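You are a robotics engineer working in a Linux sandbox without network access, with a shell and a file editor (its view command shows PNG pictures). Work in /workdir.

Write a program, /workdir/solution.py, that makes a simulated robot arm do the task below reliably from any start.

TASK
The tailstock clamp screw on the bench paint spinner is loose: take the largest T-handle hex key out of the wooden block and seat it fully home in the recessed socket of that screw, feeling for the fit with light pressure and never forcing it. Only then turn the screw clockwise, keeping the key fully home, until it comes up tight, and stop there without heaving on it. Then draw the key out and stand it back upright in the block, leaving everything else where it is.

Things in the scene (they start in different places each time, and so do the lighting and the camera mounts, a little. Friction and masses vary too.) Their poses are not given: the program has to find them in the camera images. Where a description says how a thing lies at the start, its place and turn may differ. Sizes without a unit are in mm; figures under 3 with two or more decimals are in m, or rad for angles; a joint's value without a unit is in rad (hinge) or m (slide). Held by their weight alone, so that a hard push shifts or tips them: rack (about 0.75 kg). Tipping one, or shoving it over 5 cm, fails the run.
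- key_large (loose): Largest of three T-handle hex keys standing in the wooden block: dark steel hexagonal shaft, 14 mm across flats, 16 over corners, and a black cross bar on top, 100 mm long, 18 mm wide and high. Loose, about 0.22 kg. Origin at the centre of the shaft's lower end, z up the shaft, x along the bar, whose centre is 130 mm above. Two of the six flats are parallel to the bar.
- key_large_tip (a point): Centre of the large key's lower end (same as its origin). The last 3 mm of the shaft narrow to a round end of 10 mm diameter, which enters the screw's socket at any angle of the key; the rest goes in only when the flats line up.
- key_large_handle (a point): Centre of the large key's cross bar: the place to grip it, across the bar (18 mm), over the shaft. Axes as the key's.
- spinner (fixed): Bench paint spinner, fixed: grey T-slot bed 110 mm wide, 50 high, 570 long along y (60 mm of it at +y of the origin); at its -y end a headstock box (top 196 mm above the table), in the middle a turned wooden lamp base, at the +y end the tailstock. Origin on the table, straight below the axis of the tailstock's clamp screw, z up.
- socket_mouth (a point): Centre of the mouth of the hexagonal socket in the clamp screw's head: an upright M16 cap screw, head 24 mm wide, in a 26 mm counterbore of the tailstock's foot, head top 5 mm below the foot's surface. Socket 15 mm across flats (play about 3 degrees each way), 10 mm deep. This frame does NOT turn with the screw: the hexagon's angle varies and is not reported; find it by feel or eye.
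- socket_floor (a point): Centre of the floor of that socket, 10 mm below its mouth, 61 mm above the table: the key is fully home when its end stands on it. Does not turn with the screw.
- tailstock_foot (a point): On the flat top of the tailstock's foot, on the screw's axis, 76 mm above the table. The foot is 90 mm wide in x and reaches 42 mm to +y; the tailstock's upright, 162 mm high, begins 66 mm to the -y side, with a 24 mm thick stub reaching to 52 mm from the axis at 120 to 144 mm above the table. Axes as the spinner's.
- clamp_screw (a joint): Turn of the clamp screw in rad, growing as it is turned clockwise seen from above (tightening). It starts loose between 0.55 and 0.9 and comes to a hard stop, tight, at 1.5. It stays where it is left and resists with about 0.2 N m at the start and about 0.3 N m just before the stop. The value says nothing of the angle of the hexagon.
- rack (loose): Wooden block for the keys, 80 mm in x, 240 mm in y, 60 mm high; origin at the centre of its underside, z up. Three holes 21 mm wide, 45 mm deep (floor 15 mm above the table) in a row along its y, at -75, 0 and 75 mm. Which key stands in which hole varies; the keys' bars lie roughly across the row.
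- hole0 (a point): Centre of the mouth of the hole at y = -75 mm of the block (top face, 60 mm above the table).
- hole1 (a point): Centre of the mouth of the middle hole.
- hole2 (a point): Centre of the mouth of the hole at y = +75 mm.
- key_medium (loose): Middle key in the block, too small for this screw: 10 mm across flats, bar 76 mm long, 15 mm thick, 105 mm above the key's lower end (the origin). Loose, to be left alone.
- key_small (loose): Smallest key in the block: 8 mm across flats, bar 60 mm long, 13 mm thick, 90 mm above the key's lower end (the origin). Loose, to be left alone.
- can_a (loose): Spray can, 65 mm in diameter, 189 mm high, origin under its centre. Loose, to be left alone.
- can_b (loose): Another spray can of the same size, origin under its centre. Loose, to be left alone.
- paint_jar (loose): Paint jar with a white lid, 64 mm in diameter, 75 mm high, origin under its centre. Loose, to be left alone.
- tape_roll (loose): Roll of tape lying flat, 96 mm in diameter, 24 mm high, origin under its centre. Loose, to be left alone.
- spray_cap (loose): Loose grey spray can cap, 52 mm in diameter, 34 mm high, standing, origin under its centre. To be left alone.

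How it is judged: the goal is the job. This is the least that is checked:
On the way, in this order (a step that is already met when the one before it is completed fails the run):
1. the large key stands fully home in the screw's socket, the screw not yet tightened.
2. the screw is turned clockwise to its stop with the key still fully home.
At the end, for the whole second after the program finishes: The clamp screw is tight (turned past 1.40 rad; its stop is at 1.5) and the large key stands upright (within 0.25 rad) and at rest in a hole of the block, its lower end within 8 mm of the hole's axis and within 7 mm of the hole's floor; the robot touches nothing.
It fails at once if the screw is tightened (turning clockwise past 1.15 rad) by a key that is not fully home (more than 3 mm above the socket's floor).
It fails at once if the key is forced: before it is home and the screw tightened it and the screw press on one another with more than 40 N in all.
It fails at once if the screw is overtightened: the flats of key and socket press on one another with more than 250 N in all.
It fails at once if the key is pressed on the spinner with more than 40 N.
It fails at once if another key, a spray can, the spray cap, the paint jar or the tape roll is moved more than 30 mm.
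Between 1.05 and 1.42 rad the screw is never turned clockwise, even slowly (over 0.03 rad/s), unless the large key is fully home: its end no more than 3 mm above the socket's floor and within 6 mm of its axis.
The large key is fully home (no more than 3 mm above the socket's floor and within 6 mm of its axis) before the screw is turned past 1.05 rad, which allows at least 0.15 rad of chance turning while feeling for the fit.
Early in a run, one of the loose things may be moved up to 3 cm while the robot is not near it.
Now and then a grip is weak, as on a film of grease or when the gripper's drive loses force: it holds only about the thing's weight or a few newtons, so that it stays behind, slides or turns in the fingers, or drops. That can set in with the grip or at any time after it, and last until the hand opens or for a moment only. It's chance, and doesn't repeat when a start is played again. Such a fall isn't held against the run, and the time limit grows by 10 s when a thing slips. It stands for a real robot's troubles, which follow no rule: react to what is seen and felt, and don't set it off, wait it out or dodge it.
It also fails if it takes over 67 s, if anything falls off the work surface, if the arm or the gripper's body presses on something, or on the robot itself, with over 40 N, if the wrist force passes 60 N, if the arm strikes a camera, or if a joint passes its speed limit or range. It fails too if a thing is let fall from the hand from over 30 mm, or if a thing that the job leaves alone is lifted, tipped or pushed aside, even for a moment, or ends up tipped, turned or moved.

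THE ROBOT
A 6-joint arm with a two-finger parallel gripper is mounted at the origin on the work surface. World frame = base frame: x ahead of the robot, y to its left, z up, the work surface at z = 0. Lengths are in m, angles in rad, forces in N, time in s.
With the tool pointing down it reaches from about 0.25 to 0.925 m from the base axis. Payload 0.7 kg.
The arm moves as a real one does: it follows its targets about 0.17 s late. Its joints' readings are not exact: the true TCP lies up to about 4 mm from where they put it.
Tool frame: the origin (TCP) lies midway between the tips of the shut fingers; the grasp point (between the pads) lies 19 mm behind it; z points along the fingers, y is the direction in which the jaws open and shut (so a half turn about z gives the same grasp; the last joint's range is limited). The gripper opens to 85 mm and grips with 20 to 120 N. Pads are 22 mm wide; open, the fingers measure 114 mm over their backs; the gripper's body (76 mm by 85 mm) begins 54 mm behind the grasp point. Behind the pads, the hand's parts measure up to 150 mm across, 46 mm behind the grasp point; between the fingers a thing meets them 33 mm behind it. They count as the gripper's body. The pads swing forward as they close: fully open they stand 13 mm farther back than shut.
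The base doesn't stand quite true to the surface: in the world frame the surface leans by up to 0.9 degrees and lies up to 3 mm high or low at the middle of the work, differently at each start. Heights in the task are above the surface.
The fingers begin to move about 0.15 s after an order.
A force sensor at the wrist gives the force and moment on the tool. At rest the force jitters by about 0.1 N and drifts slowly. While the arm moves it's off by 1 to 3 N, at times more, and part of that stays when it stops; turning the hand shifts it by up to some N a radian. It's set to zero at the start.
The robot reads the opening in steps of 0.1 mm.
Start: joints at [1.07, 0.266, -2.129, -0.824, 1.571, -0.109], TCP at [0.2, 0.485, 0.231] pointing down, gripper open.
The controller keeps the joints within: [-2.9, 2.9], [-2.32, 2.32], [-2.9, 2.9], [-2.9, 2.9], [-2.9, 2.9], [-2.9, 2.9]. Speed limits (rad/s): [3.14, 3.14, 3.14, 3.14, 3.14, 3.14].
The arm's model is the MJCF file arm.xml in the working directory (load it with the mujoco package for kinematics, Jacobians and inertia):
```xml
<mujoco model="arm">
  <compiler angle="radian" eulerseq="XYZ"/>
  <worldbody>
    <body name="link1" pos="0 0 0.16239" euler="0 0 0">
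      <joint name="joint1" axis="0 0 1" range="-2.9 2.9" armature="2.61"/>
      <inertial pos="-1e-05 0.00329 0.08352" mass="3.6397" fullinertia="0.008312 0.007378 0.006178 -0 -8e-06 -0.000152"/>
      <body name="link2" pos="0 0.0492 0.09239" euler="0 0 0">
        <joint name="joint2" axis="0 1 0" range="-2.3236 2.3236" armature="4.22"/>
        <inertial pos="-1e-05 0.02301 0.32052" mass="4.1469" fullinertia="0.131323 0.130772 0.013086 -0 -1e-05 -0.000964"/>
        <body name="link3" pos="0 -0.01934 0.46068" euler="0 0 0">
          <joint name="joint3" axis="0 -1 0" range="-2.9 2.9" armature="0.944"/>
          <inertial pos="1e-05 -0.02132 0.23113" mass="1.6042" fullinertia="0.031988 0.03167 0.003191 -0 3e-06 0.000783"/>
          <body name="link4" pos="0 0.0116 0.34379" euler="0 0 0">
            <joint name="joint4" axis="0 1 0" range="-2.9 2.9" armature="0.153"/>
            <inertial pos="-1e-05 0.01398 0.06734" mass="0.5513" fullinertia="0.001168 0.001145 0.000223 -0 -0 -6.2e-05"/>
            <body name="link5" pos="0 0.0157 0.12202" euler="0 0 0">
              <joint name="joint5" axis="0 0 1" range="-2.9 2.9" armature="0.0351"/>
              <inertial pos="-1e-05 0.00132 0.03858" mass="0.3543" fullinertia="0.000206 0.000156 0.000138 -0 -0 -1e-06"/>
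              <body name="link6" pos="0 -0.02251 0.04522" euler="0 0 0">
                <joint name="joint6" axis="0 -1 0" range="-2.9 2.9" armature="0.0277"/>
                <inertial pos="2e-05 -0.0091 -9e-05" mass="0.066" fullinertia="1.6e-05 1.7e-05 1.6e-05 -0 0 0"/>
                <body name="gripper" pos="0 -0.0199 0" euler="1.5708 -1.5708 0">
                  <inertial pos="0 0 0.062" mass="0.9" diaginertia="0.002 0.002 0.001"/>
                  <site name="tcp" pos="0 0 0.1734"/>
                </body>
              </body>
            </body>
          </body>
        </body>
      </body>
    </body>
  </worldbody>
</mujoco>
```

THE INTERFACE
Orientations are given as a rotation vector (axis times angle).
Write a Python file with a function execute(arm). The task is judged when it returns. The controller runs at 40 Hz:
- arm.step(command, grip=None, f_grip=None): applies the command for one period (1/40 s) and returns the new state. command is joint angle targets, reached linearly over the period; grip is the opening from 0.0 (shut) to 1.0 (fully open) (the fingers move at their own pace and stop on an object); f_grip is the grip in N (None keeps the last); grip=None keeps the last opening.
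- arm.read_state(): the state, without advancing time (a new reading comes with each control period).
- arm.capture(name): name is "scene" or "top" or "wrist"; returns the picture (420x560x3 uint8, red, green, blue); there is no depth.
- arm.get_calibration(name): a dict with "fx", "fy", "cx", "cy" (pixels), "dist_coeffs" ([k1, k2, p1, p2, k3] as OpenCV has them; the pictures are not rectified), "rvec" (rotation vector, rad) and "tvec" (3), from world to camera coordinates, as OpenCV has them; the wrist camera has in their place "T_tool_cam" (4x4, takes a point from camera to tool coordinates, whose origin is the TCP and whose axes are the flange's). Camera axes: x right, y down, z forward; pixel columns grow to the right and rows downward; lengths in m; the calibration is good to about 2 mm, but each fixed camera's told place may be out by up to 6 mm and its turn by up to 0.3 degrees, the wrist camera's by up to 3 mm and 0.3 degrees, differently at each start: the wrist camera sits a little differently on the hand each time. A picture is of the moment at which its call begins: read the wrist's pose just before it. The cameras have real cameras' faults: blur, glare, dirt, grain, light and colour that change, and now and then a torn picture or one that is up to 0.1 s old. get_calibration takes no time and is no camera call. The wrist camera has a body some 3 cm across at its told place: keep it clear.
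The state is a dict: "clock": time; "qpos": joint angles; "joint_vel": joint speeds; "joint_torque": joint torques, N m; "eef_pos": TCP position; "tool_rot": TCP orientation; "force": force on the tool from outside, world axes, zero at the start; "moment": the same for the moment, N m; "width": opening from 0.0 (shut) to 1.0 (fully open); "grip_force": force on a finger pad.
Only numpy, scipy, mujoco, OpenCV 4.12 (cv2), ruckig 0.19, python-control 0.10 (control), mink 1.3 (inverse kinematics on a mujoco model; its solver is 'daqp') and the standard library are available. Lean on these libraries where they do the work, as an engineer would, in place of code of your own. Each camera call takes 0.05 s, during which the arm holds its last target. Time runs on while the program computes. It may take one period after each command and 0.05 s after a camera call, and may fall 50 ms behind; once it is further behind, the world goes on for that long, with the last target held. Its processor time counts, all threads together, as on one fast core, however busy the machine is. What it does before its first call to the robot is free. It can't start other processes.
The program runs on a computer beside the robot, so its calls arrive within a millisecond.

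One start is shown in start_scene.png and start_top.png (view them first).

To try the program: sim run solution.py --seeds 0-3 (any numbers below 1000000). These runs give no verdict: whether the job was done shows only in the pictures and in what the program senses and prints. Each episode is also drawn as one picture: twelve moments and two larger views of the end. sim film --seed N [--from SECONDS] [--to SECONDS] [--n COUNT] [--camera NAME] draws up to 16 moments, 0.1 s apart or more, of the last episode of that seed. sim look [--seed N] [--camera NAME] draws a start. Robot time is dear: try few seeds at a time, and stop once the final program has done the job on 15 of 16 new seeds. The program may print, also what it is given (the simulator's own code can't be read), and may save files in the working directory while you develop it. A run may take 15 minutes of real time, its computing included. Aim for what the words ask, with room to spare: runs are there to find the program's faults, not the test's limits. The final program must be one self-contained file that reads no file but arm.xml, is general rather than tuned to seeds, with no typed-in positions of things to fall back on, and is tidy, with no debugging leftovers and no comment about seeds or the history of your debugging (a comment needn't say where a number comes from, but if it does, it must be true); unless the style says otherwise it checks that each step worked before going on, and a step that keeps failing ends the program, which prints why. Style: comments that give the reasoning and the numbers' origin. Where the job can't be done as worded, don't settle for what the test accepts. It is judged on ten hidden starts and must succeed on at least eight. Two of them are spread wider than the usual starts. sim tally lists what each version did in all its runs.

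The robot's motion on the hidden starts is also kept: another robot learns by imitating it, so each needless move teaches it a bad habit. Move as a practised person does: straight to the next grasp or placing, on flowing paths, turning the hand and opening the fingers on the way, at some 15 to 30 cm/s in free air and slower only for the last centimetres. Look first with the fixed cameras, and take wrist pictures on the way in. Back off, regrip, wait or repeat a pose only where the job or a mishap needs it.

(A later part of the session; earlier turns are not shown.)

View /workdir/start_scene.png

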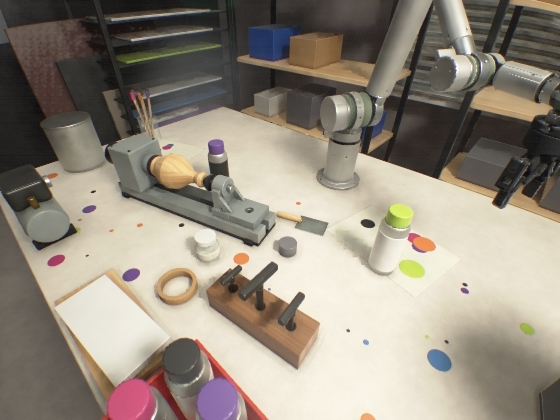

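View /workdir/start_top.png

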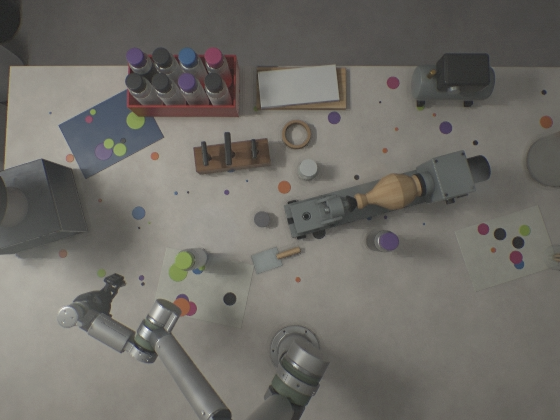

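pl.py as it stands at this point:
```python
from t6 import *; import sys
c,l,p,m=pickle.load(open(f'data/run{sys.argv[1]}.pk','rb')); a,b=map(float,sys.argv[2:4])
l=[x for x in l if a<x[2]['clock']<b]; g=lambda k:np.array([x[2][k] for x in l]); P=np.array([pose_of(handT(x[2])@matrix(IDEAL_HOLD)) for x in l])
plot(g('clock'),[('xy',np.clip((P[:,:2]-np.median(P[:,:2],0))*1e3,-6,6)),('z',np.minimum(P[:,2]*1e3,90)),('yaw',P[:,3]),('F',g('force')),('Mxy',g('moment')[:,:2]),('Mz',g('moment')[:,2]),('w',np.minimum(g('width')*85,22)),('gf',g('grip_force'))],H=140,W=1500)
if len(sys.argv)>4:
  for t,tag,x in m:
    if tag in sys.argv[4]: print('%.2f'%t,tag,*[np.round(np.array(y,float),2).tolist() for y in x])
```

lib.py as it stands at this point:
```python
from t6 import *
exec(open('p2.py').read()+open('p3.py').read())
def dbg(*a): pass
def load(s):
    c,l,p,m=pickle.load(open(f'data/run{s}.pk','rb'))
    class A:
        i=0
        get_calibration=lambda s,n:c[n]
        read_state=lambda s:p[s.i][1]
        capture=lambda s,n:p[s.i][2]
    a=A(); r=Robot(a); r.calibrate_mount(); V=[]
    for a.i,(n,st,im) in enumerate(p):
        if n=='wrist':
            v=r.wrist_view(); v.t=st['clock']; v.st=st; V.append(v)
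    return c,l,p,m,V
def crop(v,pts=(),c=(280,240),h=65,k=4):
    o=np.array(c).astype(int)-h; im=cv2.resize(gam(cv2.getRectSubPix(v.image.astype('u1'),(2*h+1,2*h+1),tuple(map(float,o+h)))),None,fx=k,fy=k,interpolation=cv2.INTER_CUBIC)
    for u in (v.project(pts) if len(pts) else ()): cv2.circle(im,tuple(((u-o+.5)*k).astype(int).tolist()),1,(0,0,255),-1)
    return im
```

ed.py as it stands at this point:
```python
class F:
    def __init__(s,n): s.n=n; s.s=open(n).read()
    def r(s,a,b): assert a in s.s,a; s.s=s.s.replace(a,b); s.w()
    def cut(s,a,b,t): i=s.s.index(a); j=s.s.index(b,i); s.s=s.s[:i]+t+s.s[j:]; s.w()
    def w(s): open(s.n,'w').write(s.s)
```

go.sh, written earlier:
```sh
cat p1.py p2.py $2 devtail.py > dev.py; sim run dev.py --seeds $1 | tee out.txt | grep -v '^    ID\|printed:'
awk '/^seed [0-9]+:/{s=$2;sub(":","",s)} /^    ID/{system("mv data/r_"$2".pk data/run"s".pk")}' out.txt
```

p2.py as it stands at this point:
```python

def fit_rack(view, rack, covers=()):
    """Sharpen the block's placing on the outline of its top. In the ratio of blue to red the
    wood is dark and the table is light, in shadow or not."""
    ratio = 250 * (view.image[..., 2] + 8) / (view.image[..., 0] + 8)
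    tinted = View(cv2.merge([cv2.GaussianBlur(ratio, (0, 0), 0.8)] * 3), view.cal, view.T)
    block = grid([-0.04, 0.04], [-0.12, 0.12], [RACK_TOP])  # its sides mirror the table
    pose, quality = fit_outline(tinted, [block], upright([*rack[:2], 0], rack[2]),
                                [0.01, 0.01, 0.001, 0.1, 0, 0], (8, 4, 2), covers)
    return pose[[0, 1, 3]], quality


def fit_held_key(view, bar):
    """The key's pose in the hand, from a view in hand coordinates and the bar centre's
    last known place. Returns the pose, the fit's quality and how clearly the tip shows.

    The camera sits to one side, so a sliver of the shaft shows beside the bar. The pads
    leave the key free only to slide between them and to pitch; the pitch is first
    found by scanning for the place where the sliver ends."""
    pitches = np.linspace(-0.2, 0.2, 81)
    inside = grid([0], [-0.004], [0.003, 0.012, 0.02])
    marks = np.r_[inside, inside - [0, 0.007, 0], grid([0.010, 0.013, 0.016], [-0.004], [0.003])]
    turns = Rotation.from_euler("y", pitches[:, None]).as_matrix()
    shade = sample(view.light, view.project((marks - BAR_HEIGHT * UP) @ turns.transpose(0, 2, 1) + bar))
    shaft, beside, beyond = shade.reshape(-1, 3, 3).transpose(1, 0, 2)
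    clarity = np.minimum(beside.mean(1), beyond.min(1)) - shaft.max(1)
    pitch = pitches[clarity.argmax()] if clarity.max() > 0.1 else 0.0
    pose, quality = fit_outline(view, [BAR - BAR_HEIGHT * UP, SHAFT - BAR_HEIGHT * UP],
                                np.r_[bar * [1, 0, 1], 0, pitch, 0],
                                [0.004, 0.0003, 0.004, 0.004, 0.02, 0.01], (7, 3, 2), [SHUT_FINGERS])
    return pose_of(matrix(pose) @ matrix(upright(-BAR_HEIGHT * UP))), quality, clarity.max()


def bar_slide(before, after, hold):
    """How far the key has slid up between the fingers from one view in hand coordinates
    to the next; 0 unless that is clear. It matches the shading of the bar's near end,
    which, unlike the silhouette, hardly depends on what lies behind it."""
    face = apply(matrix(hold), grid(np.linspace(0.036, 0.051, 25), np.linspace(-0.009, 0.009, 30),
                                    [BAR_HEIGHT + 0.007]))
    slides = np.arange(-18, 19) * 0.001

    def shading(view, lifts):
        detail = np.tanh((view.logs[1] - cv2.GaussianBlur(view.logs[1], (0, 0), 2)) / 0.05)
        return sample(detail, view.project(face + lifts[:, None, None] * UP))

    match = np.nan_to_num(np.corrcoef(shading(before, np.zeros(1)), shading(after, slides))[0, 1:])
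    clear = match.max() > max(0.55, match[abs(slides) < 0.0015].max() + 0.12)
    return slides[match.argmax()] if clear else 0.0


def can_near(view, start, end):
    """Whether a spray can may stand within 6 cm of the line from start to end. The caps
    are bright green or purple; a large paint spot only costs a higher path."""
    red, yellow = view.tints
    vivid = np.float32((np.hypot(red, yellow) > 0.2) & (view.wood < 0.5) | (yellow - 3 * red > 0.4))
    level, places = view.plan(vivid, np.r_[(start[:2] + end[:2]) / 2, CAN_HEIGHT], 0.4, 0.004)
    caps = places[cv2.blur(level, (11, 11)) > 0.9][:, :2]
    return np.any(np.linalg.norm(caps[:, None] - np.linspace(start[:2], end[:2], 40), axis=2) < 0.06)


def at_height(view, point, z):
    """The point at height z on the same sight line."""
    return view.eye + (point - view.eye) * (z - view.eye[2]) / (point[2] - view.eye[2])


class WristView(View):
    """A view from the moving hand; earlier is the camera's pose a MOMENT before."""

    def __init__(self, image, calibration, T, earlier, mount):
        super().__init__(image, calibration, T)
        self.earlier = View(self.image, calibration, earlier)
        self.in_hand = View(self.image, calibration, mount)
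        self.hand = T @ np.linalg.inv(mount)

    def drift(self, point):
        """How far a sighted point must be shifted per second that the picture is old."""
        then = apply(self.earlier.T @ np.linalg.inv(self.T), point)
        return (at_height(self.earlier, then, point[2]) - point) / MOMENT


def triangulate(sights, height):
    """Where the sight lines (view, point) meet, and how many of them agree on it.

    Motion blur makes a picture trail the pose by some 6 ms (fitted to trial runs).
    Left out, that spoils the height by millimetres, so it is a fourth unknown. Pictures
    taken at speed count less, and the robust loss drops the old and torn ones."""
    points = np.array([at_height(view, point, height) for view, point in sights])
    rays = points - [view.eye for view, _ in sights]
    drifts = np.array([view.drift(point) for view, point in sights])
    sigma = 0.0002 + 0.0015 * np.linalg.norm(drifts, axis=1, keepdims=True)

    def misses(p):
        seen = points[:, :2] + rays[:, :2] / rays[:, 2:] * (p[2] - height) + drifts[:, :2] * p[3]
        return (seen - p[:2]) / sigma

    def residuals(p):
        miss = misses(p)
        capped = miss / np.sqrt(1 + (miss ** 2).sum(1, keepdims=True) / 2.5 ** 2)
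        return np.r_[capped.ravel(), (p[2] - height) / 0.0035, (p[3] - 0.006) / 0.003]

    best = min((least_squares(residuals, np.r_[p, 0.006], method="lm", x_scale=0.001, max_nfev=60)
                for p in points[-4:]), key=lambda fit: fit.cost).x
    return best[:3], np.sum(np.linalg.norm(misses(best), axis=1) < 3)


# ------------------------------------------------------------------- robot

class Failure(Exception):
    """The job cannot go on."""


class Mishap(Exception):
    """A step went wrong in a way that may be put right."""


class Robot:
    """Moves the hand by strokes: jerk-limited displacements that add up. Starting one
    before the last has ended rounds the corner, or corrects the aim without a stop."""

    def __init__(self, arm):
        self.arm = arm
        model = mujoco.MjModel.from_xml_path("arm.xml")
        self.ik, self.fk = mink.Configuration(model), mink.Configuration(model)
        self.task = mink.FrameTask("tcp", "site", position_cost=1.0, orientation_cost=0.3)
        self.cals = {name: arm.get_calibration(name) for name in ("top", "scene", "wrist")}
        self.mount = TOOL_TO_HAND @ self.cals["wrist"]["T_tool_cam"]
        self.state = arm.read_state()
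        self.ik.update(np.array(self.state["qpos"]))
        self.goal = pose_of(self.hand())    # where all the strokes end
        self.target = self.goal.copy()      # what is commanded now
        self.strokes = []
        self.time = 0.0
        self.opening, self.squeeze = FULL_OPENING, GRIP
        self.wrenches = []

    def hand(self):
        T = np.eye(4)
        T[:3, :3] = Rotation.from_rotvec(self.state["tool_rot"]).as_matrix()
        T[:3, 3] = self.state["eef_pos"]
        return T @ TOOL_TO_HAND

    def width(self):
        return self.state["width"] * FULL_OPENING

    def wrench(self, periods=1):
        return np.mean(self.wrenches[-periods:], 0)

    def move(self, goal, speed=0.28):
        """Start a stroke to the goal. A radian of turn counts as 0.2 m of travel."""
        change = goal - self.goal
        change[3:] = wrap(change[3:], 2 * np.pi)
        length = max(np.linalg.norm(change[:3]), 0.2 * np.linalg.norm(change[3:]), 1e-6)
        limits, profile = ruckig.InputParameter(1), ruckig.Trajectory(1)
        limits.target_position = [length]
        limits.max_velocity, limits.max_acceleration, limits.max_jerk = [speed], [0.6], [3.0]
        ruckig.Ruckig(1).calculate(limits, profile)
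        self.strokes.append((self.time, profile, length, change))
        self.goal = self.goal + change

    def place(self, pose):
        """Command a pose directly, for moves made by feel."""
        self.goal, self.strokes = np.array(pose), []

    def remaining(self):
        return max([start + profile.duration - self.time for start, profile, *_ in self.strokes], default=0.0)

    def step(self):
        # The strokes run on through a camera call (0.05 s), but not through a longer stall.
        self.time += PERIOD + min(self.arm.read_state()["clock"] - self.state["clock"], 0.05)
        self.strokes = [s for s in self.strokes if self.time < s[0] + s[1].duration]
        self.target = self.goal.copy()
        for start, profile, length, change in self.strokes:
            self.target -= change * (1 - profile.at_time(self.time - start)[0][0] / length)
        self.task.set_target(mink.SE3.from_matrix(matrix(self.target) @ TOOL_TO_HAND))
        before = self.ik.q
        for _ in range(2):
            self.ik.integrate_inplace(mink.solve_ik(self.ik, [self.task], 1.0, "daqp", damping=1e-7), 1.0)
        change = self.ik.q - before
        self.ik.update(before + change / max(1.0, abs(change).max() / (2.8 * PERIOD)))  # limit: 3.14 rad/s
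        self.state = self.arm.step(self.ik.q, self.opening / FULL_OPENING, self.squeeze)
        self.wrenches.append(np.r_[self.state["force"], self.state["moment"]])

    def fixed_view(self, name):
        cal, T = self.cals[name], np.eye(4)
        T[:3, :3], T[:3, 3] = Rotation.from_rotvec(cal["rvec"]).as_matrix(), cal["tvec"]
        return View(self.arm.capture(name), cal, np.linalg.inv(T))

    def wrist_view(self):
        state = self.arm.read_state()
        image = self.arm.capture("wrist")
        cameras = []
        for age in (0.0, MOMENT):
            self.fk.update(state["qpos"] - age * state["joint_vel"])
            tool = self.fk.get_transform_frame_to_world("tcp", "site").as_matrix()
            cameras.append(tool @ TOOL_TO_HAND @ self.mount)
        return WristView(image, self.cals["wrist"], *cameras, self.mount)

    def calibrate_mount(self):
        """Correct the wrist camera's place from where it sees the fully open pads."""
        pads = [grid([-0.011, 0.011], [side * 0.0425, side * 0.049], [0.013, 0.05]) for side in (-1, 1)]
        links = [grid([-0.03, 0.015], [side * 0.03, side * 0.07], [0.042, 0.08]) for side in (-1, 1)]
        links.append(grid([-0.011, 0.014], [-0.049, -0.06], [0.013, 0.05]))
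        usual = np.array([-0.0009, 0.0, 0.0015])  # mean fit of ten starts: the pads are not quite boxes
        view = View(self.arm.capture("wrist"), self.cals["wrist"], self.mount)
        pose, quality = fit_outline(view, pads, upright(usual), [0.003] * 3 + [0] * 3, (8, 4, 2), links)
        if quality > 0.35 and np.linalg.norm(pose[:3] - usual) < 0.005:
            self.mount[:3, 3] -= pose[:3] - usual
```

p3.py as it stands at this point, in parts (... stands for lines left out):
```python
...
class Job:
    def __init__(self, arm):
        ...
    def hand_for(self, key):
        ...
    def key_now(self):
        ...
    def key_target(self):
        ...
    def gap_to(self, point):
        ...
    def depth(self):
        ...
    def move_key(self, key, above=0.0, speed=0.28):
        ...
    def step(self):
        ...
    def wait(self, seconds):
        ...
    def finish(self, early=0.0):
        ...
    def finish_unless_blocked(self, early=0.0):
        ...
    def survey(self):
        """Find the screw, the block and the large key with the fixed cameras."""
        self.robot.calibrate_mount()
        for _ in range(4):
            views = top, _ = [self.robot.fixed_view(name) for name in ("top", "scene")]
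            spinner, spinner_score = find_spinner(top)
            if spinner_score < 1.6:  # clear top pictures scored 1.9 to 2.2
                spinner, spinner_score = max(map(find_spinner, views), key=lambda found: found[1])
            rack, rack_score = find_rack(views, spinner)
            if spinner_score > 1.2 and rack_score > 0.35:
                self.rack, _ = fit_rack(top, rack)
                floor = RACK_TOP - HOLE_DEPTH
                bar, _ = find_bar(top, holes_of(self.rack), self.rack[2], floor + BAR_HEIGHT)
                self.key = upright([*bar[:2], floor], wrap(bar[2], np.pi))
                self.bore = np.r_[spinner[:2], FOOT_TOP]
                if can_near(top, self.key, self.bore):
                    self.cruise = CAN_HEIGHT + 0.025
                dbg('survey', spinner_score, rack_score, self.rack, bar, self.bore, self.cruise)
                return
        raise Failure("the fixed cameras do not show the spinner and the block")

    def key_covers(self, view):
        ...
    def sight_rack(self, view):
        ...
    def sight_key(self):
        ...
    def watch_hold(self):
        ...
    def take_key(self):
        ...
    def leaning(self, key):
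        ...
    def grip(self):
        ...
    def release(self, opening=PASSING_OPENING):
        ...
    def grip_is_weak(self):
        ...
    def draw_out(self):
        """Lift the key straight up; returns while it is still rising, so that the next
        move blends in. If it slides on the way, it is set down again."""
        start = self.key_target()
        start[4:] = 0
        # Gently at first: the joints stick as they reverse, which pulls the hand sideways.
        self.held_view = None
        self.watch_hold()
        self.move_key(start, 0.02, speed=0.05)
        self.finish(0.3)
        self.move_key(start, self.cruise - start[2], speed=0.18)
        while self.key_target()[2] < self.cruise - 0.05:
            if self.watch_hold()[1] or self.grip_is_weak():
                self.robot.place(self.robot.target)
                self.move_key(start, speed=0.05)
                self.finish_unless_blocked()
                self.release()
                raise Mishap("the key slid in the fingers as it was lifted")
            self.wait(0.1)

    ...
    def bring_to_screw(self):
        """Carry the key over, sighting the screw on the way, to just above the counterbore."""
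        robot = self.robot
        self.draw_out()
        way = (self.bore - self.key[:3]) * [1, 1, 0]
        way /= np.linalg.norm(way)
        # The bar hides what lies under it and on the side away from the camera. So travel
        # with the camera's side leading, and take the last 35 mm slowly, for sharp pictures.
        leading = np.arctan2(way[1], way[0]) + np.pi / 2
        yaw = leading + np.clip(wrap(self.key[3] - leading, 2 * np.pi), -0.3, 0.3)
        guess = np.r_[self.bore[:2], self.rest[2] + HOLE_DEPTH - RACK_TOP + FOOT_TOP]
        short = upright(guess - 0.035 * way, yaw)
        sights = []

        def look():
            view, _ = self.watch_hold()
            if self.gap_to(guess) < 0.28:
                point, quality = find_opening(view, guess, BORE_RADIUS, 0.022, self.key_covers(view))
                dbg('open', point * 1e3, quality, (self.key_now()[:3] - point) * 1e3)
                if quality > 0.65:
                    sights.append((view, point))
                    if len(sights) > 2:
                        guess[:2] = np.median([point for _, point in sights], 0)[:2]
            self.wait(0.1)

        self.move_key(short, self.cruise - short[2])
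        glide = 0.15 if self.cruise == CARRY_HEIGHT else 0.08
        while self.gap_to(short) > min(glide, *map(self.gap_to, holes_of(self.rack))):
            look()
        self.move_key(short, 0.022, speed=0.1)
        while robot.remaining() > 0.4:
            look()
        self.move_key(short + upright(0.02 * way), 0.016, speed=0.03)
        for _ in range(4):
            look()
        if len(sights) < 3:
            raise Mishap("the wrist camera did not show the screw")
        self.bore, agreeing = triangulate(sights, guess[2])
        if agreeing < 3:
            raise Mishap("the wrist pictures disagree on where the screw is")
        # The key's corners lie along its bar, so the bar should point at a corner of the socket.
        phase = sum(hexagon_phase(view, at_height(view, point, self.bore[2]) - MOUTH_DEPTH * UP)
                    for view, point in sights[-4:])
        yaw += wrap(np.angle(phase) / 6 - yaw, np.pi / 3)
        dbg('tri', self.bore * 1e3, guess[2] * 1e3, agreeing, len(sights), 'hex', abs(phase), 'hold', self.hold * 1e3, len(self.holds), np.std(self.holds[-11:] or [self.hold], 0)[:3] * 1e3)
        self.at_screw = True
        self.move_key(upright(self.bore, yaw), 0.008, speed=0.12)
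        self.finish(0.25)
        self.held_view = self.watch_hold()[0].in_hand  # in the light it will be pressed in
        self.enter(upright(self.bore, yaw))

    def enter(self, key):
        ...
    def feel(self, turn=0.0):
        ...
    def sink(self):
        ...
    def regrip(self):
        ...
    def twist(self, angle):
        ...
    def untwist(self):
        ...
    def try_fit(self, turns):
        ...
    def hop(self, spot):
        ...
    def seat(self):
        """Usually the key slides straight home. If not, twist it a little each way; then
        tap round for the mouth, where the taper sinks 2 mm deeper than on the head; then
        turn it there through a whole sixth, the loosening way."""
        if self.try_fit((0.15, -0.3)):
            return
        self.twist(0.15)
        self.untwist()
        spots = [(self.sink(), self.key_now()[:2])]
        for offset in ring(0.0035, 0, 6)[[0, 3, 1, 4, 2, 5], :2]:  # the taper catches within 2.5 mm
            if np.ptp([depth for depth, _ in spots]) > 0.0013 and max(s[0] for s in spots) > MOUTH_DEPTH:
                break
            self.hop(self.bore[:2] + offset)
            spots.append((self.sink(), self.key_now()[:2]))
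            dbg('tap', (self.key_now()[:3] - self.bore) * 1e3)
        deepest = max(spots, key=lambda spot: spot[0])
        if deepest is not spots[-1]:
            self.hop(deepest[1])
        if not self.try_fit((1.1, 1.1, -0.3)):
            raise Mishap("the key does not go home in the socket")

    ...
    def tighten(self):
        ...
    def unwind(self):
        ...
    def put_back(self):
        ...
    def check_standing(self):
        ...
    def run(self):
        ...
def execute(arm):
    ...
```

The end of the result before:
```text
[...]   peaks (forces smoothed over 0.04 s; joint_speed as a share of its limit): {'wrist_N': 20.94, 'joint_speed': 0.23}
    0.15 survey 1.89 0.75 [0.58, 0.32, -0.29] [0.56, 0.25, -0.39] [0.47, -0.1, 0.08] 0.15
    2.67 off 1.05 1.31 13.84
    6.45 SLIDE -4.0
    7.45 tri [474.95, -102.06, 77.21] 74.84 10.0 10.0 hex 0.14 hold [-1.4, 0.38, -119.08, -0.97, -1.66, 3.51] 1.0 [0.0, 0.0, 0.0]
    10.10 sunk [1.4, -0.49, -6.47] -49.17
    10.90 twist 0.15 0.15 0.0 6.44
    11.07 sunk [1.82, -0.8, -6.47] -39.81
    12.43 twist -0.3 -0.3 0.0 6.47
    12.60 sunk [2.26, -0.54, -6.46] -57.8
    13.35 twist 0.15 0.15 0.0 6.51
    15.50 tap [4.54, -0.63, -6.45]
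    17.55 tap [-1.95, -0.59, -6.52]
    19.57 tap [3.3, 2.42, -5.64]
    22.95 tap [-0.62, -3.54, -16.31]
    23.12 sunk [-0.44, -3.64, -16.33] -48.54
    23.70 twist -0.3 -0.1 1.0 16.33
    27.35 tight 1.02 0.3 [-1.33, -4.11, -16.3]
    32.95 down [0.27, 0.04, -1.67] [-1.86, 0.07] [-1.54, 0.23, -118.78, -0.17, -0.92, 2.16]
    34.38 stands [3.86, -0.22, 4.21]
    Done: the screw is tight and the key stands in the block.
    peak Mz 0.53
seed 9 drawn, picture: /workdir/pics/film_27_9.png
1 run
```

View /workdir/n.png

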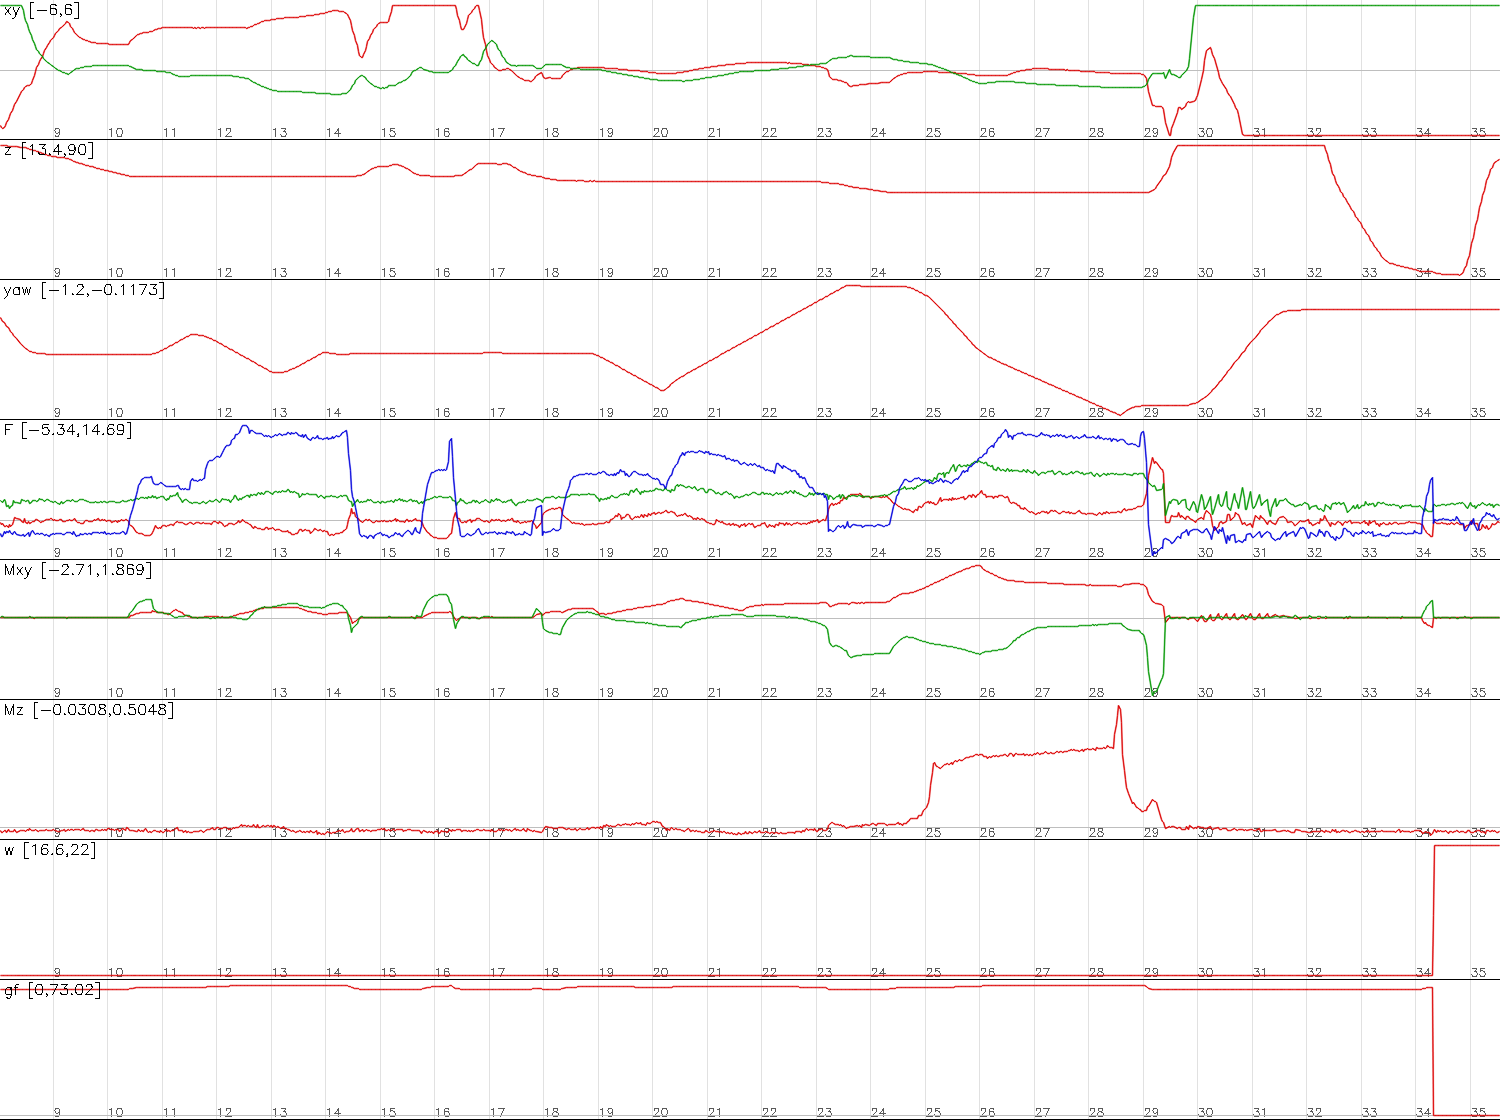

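```bash
cd /workdir; python pl.py 8 8 40 open,hold| awk '$1<8'|cut -c1-75; python pl.py 9 3 9 hold,sight | cut -c1-70; cp m.png n.png; python -c "
from lib import *
c,l,p,m,V=load(8); I=[]
for t,tag,x in m:
  if tag=='open' and t<8:
    v=min(V,key=lambda v:abs(v.t+.05-t)); I.append(crop(v,ring(.013,0,16)+x[0]/1e3,v.project(x[0]/1e3),30,6))
I+=[crop(v,(),(270,215),30,6) for v in load(9)[4] if 5.6<v.t<7]
mont(I,5)"
```

View /workdir/m.png

View /workdir/n.png

```text
5.88 hold [-0.49, -1.51, -112.7, 1.74, 4.88, -11.88] [-0.49, -1.51, -112.7,
5.88 open [528.9, -166.35, 75.75] 0.89 [-11.56, 289.19, 73.54]
6.03 hold [-0.93, -0.57, -114.11, -0.49, 3.56, -3.61] [-0.93, -0.57, -114.1
6.03 open [527.06, -180.8, 75.75] 0.62 [-8.71, 262.4, 72.91]
6.17 hold [-1.0, -0.39, -113.39, -0.93, 21.32, -2.42] [-1.0, -0.39, -113.39
6.17 open [528.8, -165.81, 75.75] 0.86 [-9.53, 205.97, 72.96]
6.33 hold [-0.67, -0.25, -112.68, -1.11, 18.85, -1.39] [-0.67, -0.25, -112.
6.33 open [526.68, -161.47, 75.75] 0.66 [-6.44, 159.7, 73.31]
6.47 hold [-0.75, -0.23, -112.85, -1.27, 20.19, -1.33] [-0.75, -0.23, -112.
6.47 open [525.19, -159.44, 75.75] 0.68 [-6.32, 116.81, 73.64]
6.62 open [525.39, -158.09, 75.75] 0.56 [-6.14, 79.35, 72.72]
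6.78 open [527.53, -158.75, 75.75] 0.71 [-6.26, 54.1, 65.25]
6.92 open [527.76, -159.8, 75.75] 0.77 [-3.24, 41.64, 51.87]
7.08 open [528.33, -160.54, 75.75] 1.0 [-4.44, 39.22, 36.35]
7.22 open [528.39, -160.72, 75.75] 1.0 [-5.26, 37.82, 25.73]
7.38 open [528.36, -160.66, 75.75] 1.0 [-5.15, 33.89, 21.84]
1.77 sight [549.46, 243.94, 20.21, -410.0] 0.77 1.12
1.93 sight [553.2, 241.22, 11.51, -414.49] 0.85 1.14
2.08 sight [553.35, 241.95, 13.67, -416.74] 0.74 1.18
2.23 sight [551.74, 243.41, 13.84, -399.86] 0.81 1.18
2.38 sight [551.16, 243.92, 11.95, -393.72] 0.79 1.15
2.52 sight [552.92, 242.8, 15.4, -392.86] 0.81 1.17
2.67 sight [554.25, 241.87, 18.21, -396.3] 0.81 1.17
6.00 hold [-3.27, -1.24, -113.36, 1.07, -0.65, -9.67] [-3.27, -1.24, -
6.15 hold [-3.99, -0.25, -114.82, -1.29, 10.6, -0.93] [-3.99, -0.25, -
6.30 hold [-3.18, -0.18, -113.71, 0.63, 15.45, -1.38] [-3.18, -0.18, -
6.45 hold [-1.4, 0.38, -119.08, -0.97, -1.66, 3.51] [-1.4, 0.38, -119.
29.32 hold [-1.75, 0.19, -119.19, -0.2, -0.36, 1.81] [-1.75, 0.19, -11
29.48 hold [-1.58, 0.11, -118.76, -0.13, -0.72, 1.16] [-1.58, 0.11, -1
29.62 hold [-1.51, 0.28, -118.77, -0.32, -1.12, 2.51] [-1.51, 0.28, -1
29.77 hold [-0.93, 0.43, -118.79, 0.02, -3.52, 3.27] [-0.93, 0.43, -11
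29.93 hold [-3.48, -0.01, -129.43, -1.09, 32.44, 2.49] [-3.48, -0.01, 
34.38 sight [554.91, 242.66, 18.05, -384.13] 0.79 1.18
```

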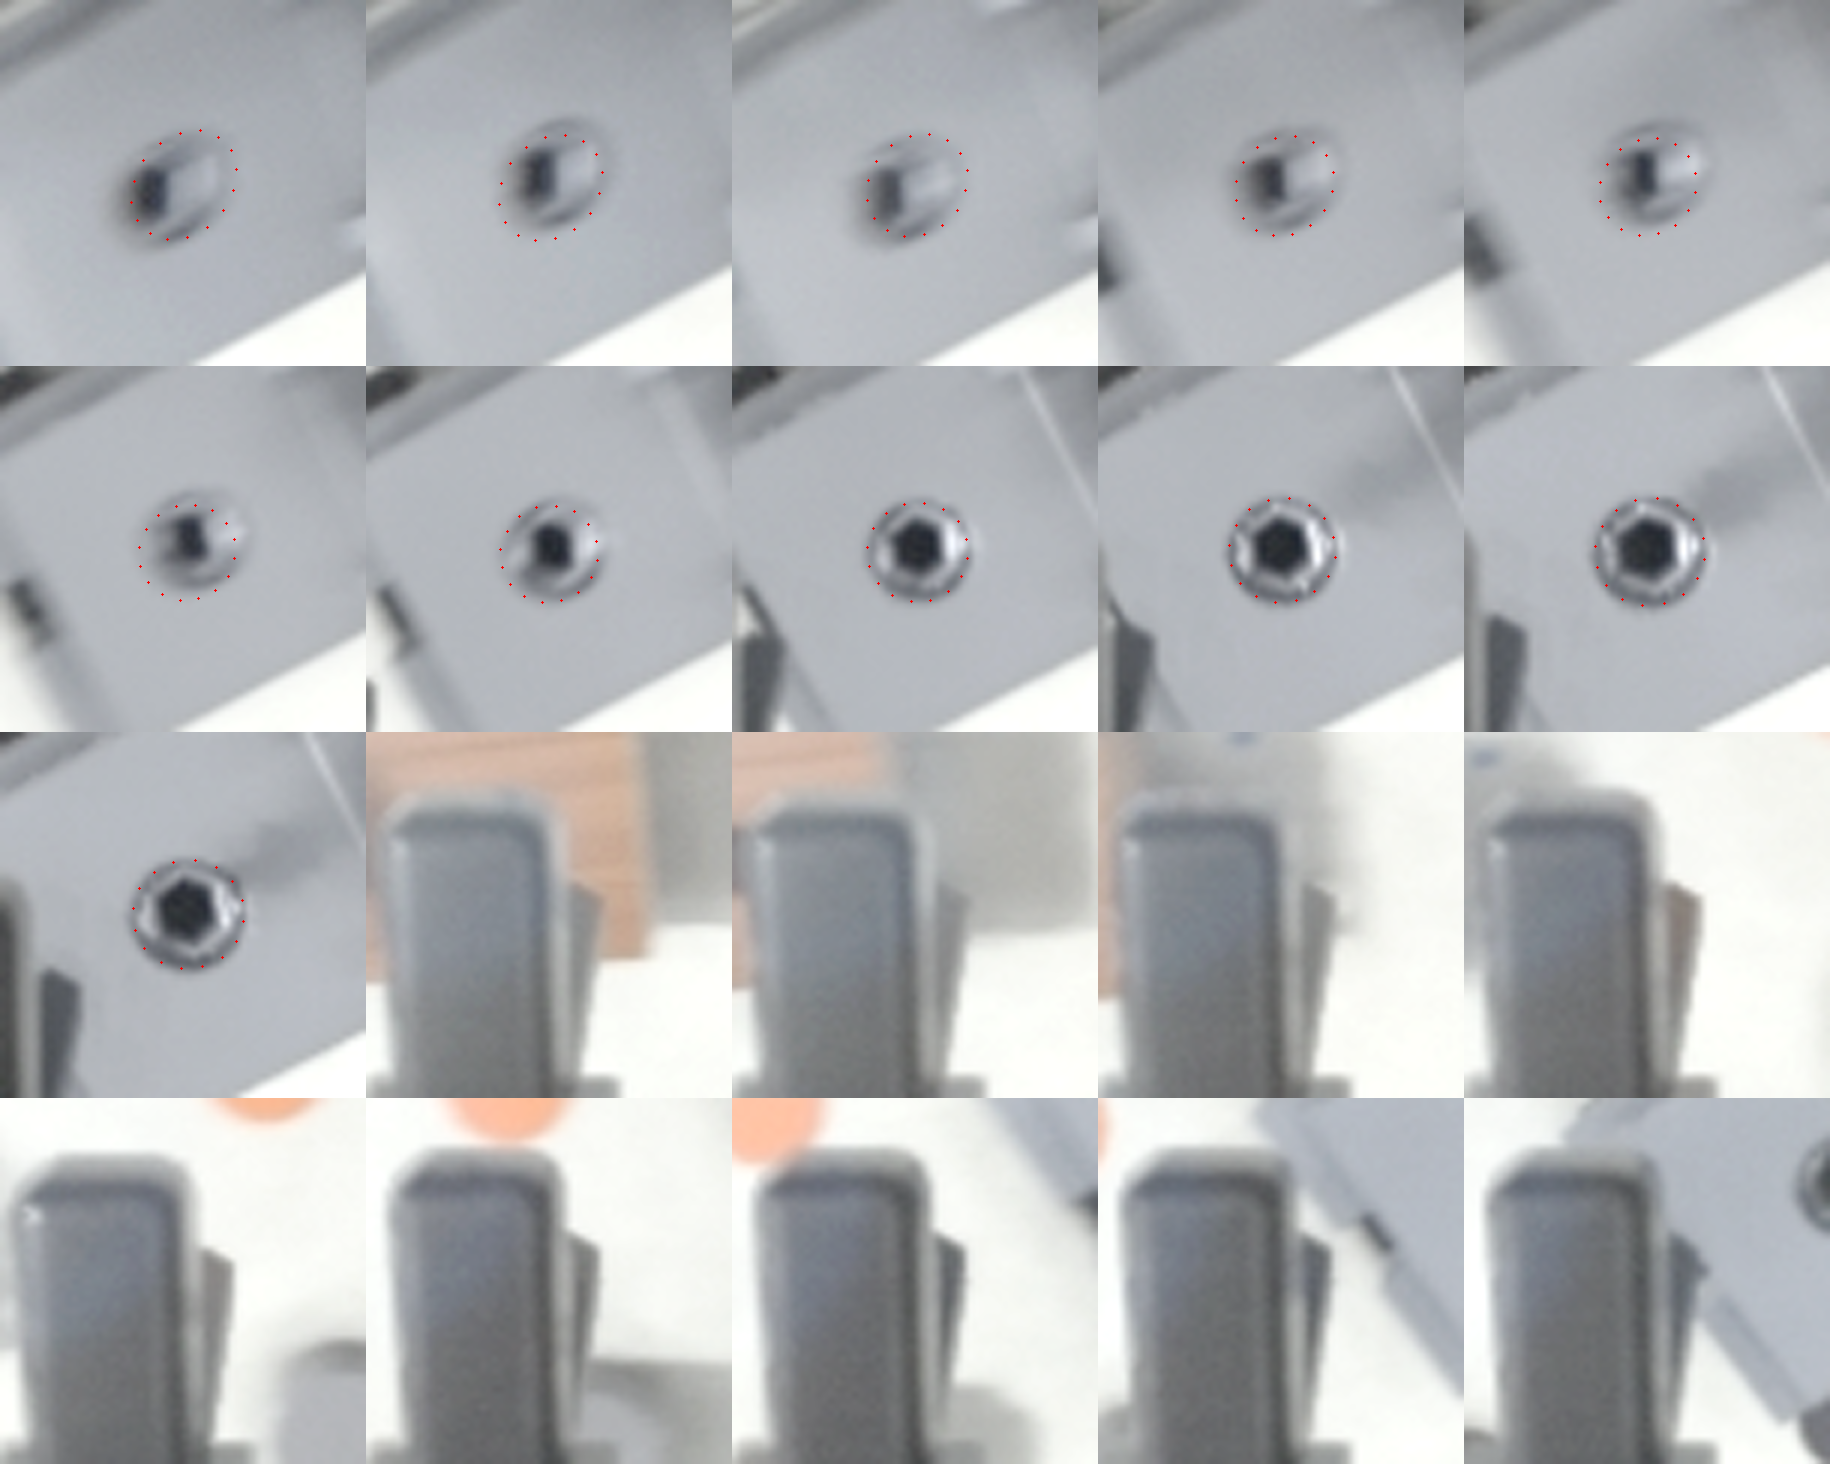

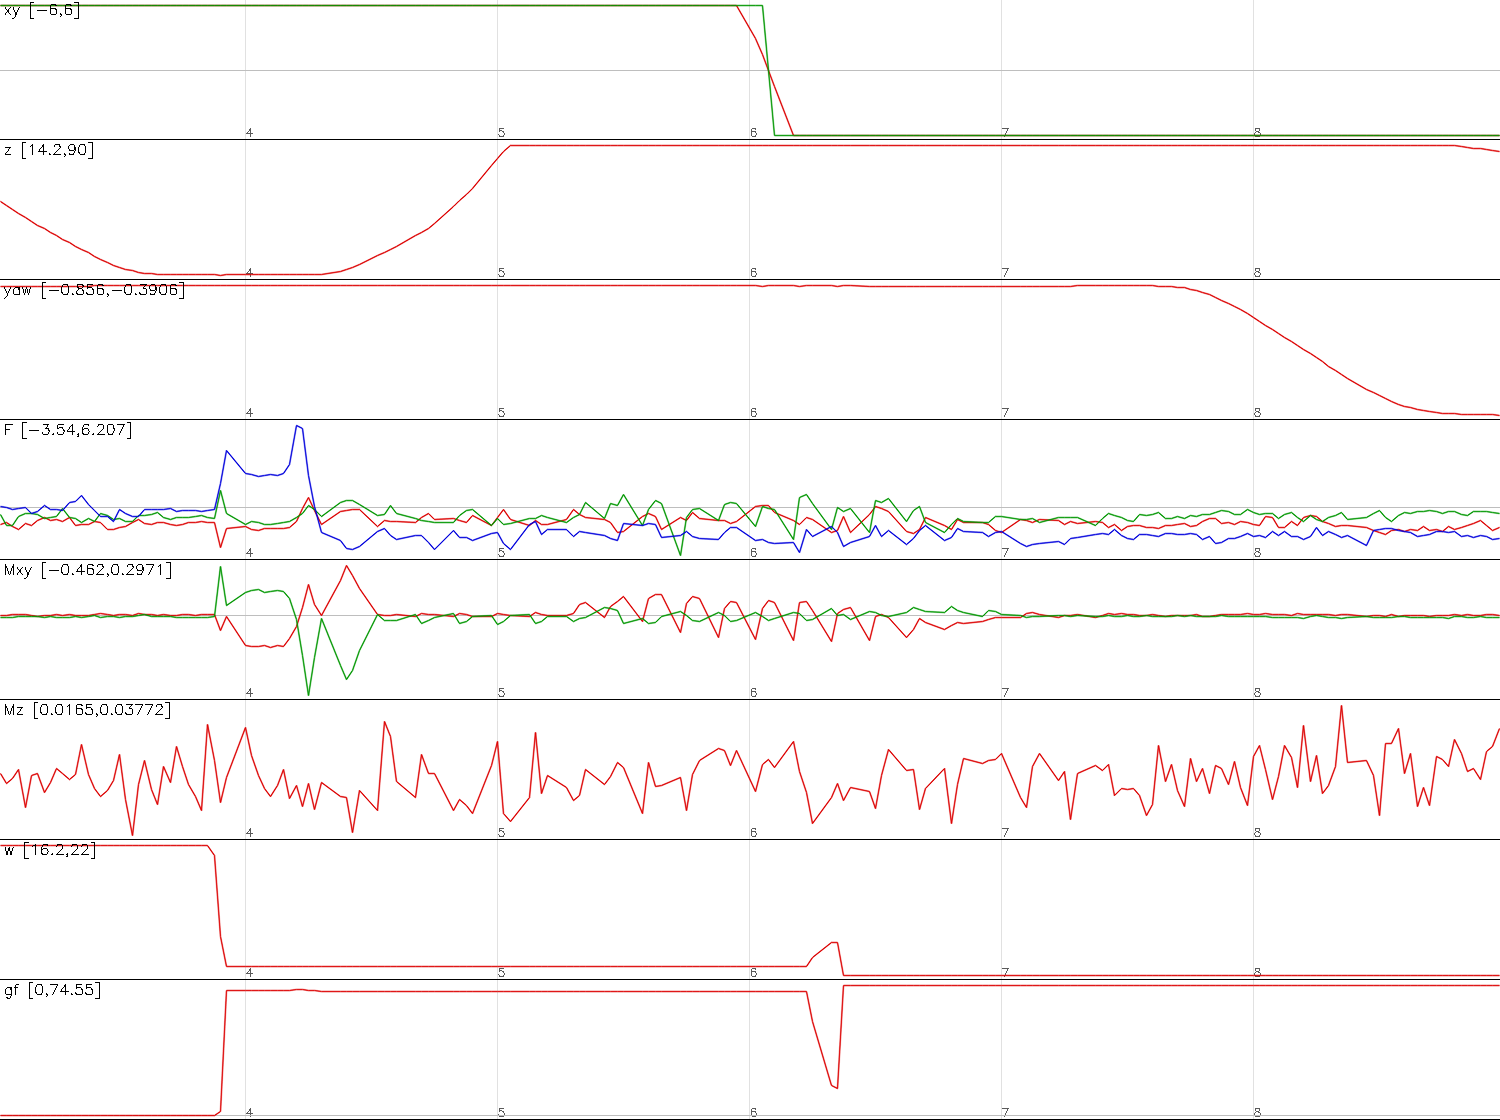

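```bash
cd /workdir; python - <<'E'
from ed import F
f=F('p2.py'); f.r("(p[2] - height) / 0.0035","(p[2] - height) / 0.0015")
f=F('p3.py')
f.r("if quality > 0.65:","if quality > 0.78:")
f.cut("        for _ in range(4):\n            look()","        # The key's corners",'''        for count in range(1, 13):
            look()
            sharp = [view for view, point in sights if np.linalg.norm(view.drift(point)) < 0.07]
            if count >= 3 and len(sharp) >= 3:
                seen, agreeing = triangulate(sights, guess[2])
                if agreeing >= 3:
                    break
        else:
            raise Mishap("the wrist camera does not show the screw clearly")
        # By touch the foot lay 1.5 mm lower than by eye, on average over ten trial runs.
        self.bore = at_height(sights[-1][0], seen, seen[2] - 0.0015)
''')
f.r("0.008, speed=0.12","0.008, speed=0.2")
f.r('''                raise Mishap("the key slid in the fingers as it was lifted")
            self.wait(0.1)''','''                raise Mishap("the key slid in the fingers as it was lifted")
            self.wait(0.15)''')
f.r("self.cruise - 0.05:","self.cruise - 0.06:")
f.r("[[0, 3, 1, 4, 2, 5], :2]","[[3, 0, 4, 1, 2, 5], :2]")
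E
cat > inj_weak.py <<'E'

_ARM={'on':False,'todo':['lift','press','turn','draw']}
_st=Robot.step
def _step(s):
    if s.opening>.02: _ARM['on']=False
    o=s.opening
    if _ARM['on']: s.opening=_ARM['w']; _ARM['w']+=np.clip((s.state['grip_force']-2)*4e-6,-1e-5,1e-5)
    _st(s); s.opening=o
Robot.step=_step
def _hook(name,tag,cond=lambda s:True):
    f=getattr(Job,name)
    def g(s,*a):
        if tag in _ARM['todo'] and cond(s): _ARM['todo'].remove(tag); _ARM.update(on=True,w=.0179); dbg('INJECT '+tag)
        return f(s,*a)
    setattr(Job,name,g)
_hook('draw_out','lift'); _hook('seat','press'); _hook('feel','turn',lambda s:s.turned>.3); _hook('put_back','draw')
E
sh go.sh 10 inj_weak.py; python pl.py 10 3 50
```

View /workdir/m.png

```text
seed 10: ran (21.86 s, 0.08 s of it while the program computed)
  peaks (forces smoothed over 0.04 s; joint_speed as a share of its limit): {'wrist_N': 10.64, 'joint_speed': 0.25}
    0.23 survey 2.15 0.69 [0.58, 0.29, 0.03] [0.58, 0.36, -0.17] [0.63, -0.19, 0.08] 0.15
    2.66 off 1.25 -1.58 16.12
    3.86 INJECT lift
    Mishap: the key slid in the fingers as it was lifted
    5.98 off -1.09 0.57 11.46
    11.18 tri [637.34, -186.18, 73.17] 77.12 8.0 10.0 hex 0.15 hold [1.23, -0.34, -104.2, 1.76, 23.18, -4.47] 4.0 [1.07, 0.13, 4.27]
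    12.43 INJECT press
    The key is loose in the fingers: gripping it again.
    Mishap: the fingers did not get a firm hold of the bar
    Stopped: the large key is not to be seen standing in the block or the socket
    peak Mz 0.02
seed 10 drawn, picture: /workdir/pics/film_28_10.png
1 run
```

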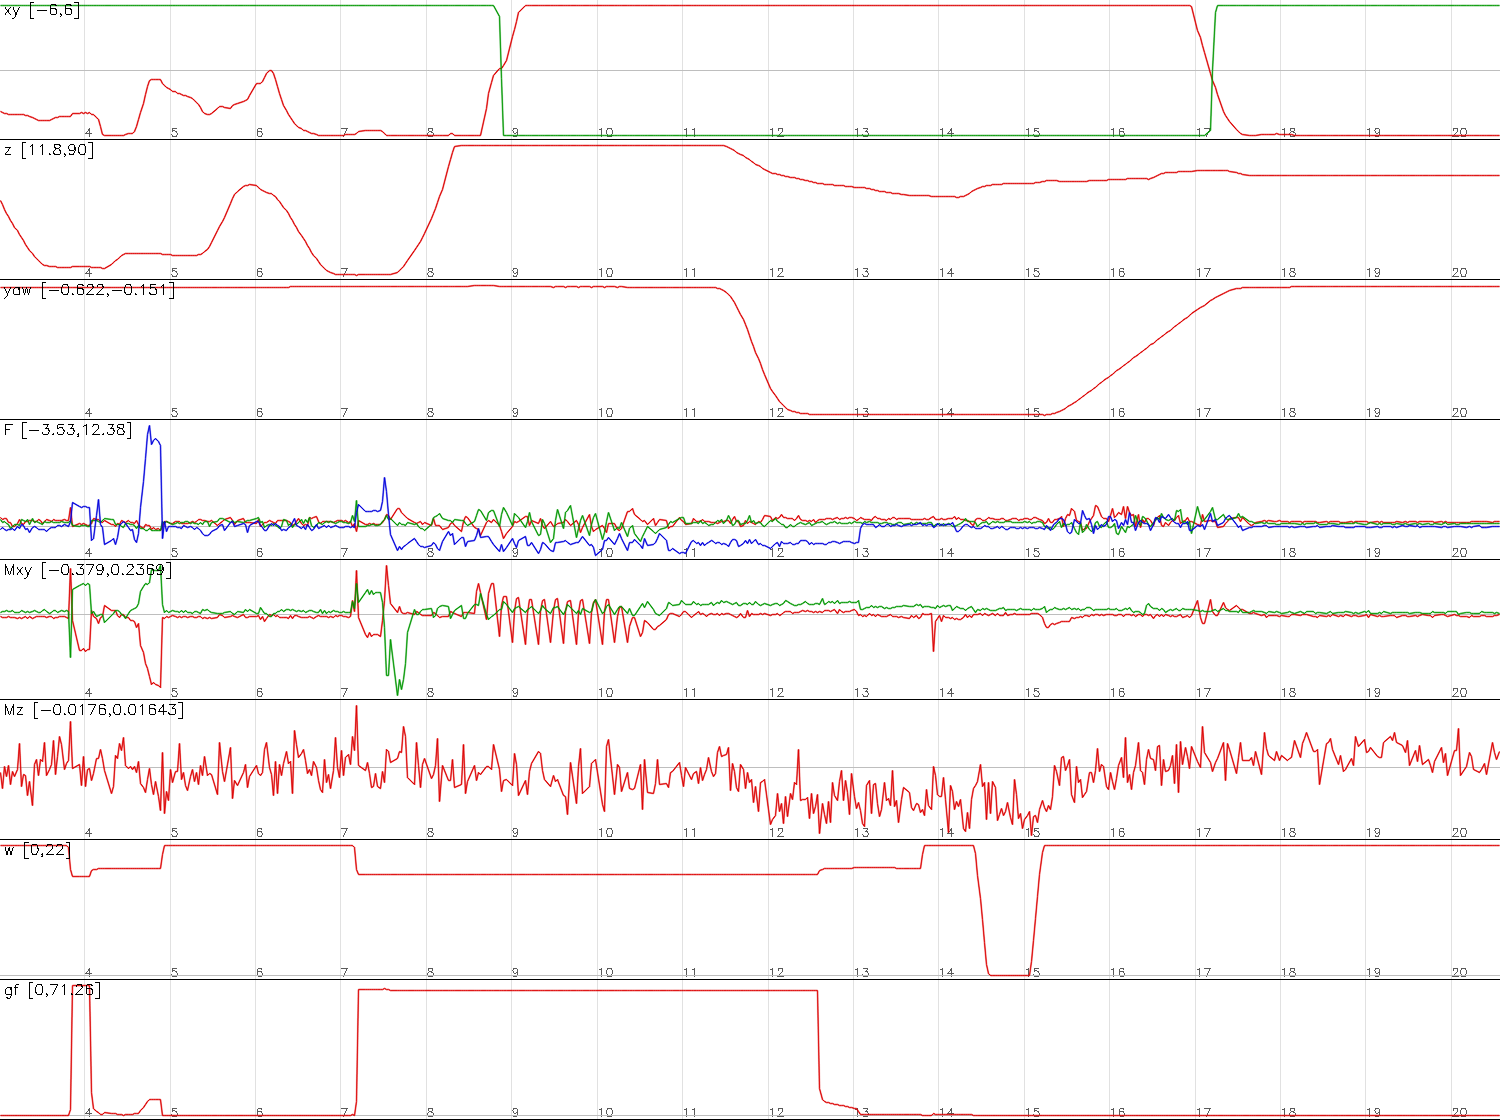

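```bash
cd /workdir; sim film --seed 10 --from 12.7 --to 14.7 --n 6 --camera wrist | tee o; cp $(awk '{print $NF}' o) n.png;  python pl.py 10 3 50 hold,sight | cut -c1-70 | head -20
```

View /workdir/n.png

```text
picture: /workdir/pics/part_1_10.png
1.76 sight [577.85, 362.15, 16.97, -108.95] 0.63 1.16
1.91 sight [580.72, 360.3, 6.64, -129.41] 0.69 1.15
2.06 sight [582.44, 359.86, 16.63, -145.64] 0.71 1.14
2.21 sight [580.72, 361.42, 16.12, -166.04] 0.91 1.16
2.36 sight [580.13, 361.24, 14.63, -161.06] 0.74 1.17
2.51 sight [580.41, 359.56, 17.77, -161.89] 0.87 1.18
2.66 sight [578.68, 362.18, 11.27, -157.15] 0.84 1.18
5.53 sight [579.14, 362.95, 9.62, -156.67] 0.94 0.77
5.68 sight [586.26, 364.74, 10.63, -160.57] 0.8 0.85
5.83 sight [578.71, 363.59, 12.29, -153.65] 0.99 1.14
5.98 sight [578.24, 359.51, 13.03, -157.93] 1.0 1.18
9.58 hold [-1.34, 0.24, -113.83, -0.37, 16.6, 1.77] [-1.34, 0.24, -113
9.73 hold [-1.05, -0.38, -113.56, 1.03, 16.83, -3.72] [-1.05, -0.38, -
9.88 hold [-0.88, -0.53, -113.4, 2.56, 34.02, -5.56] [-0.88, -0.53, -1
10.03 hold [1.23, -0.15, -104.28, 2.04, 24.07, -3.91] [1.23, -0.15, -1
10.18 hold [1.23, -0.3, -104.11, 2.5, 24.63, -5.03] [1.23, -0.3, -104.
10.33 hold [1.7, -0.51, -102.94, 1.48, 22.3, -5.3] [1.7, -0.51, -102.9
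17.01 sight [622.94, -185.18, 58.17, -948.19] 0.0 0.27
17.16 sight [622.94, -183.78, 58.17, 448.07] 0.0 0.2
17.31 sight [621.94, -178.58, 58.17, -980.69] 0.0 0.13
```

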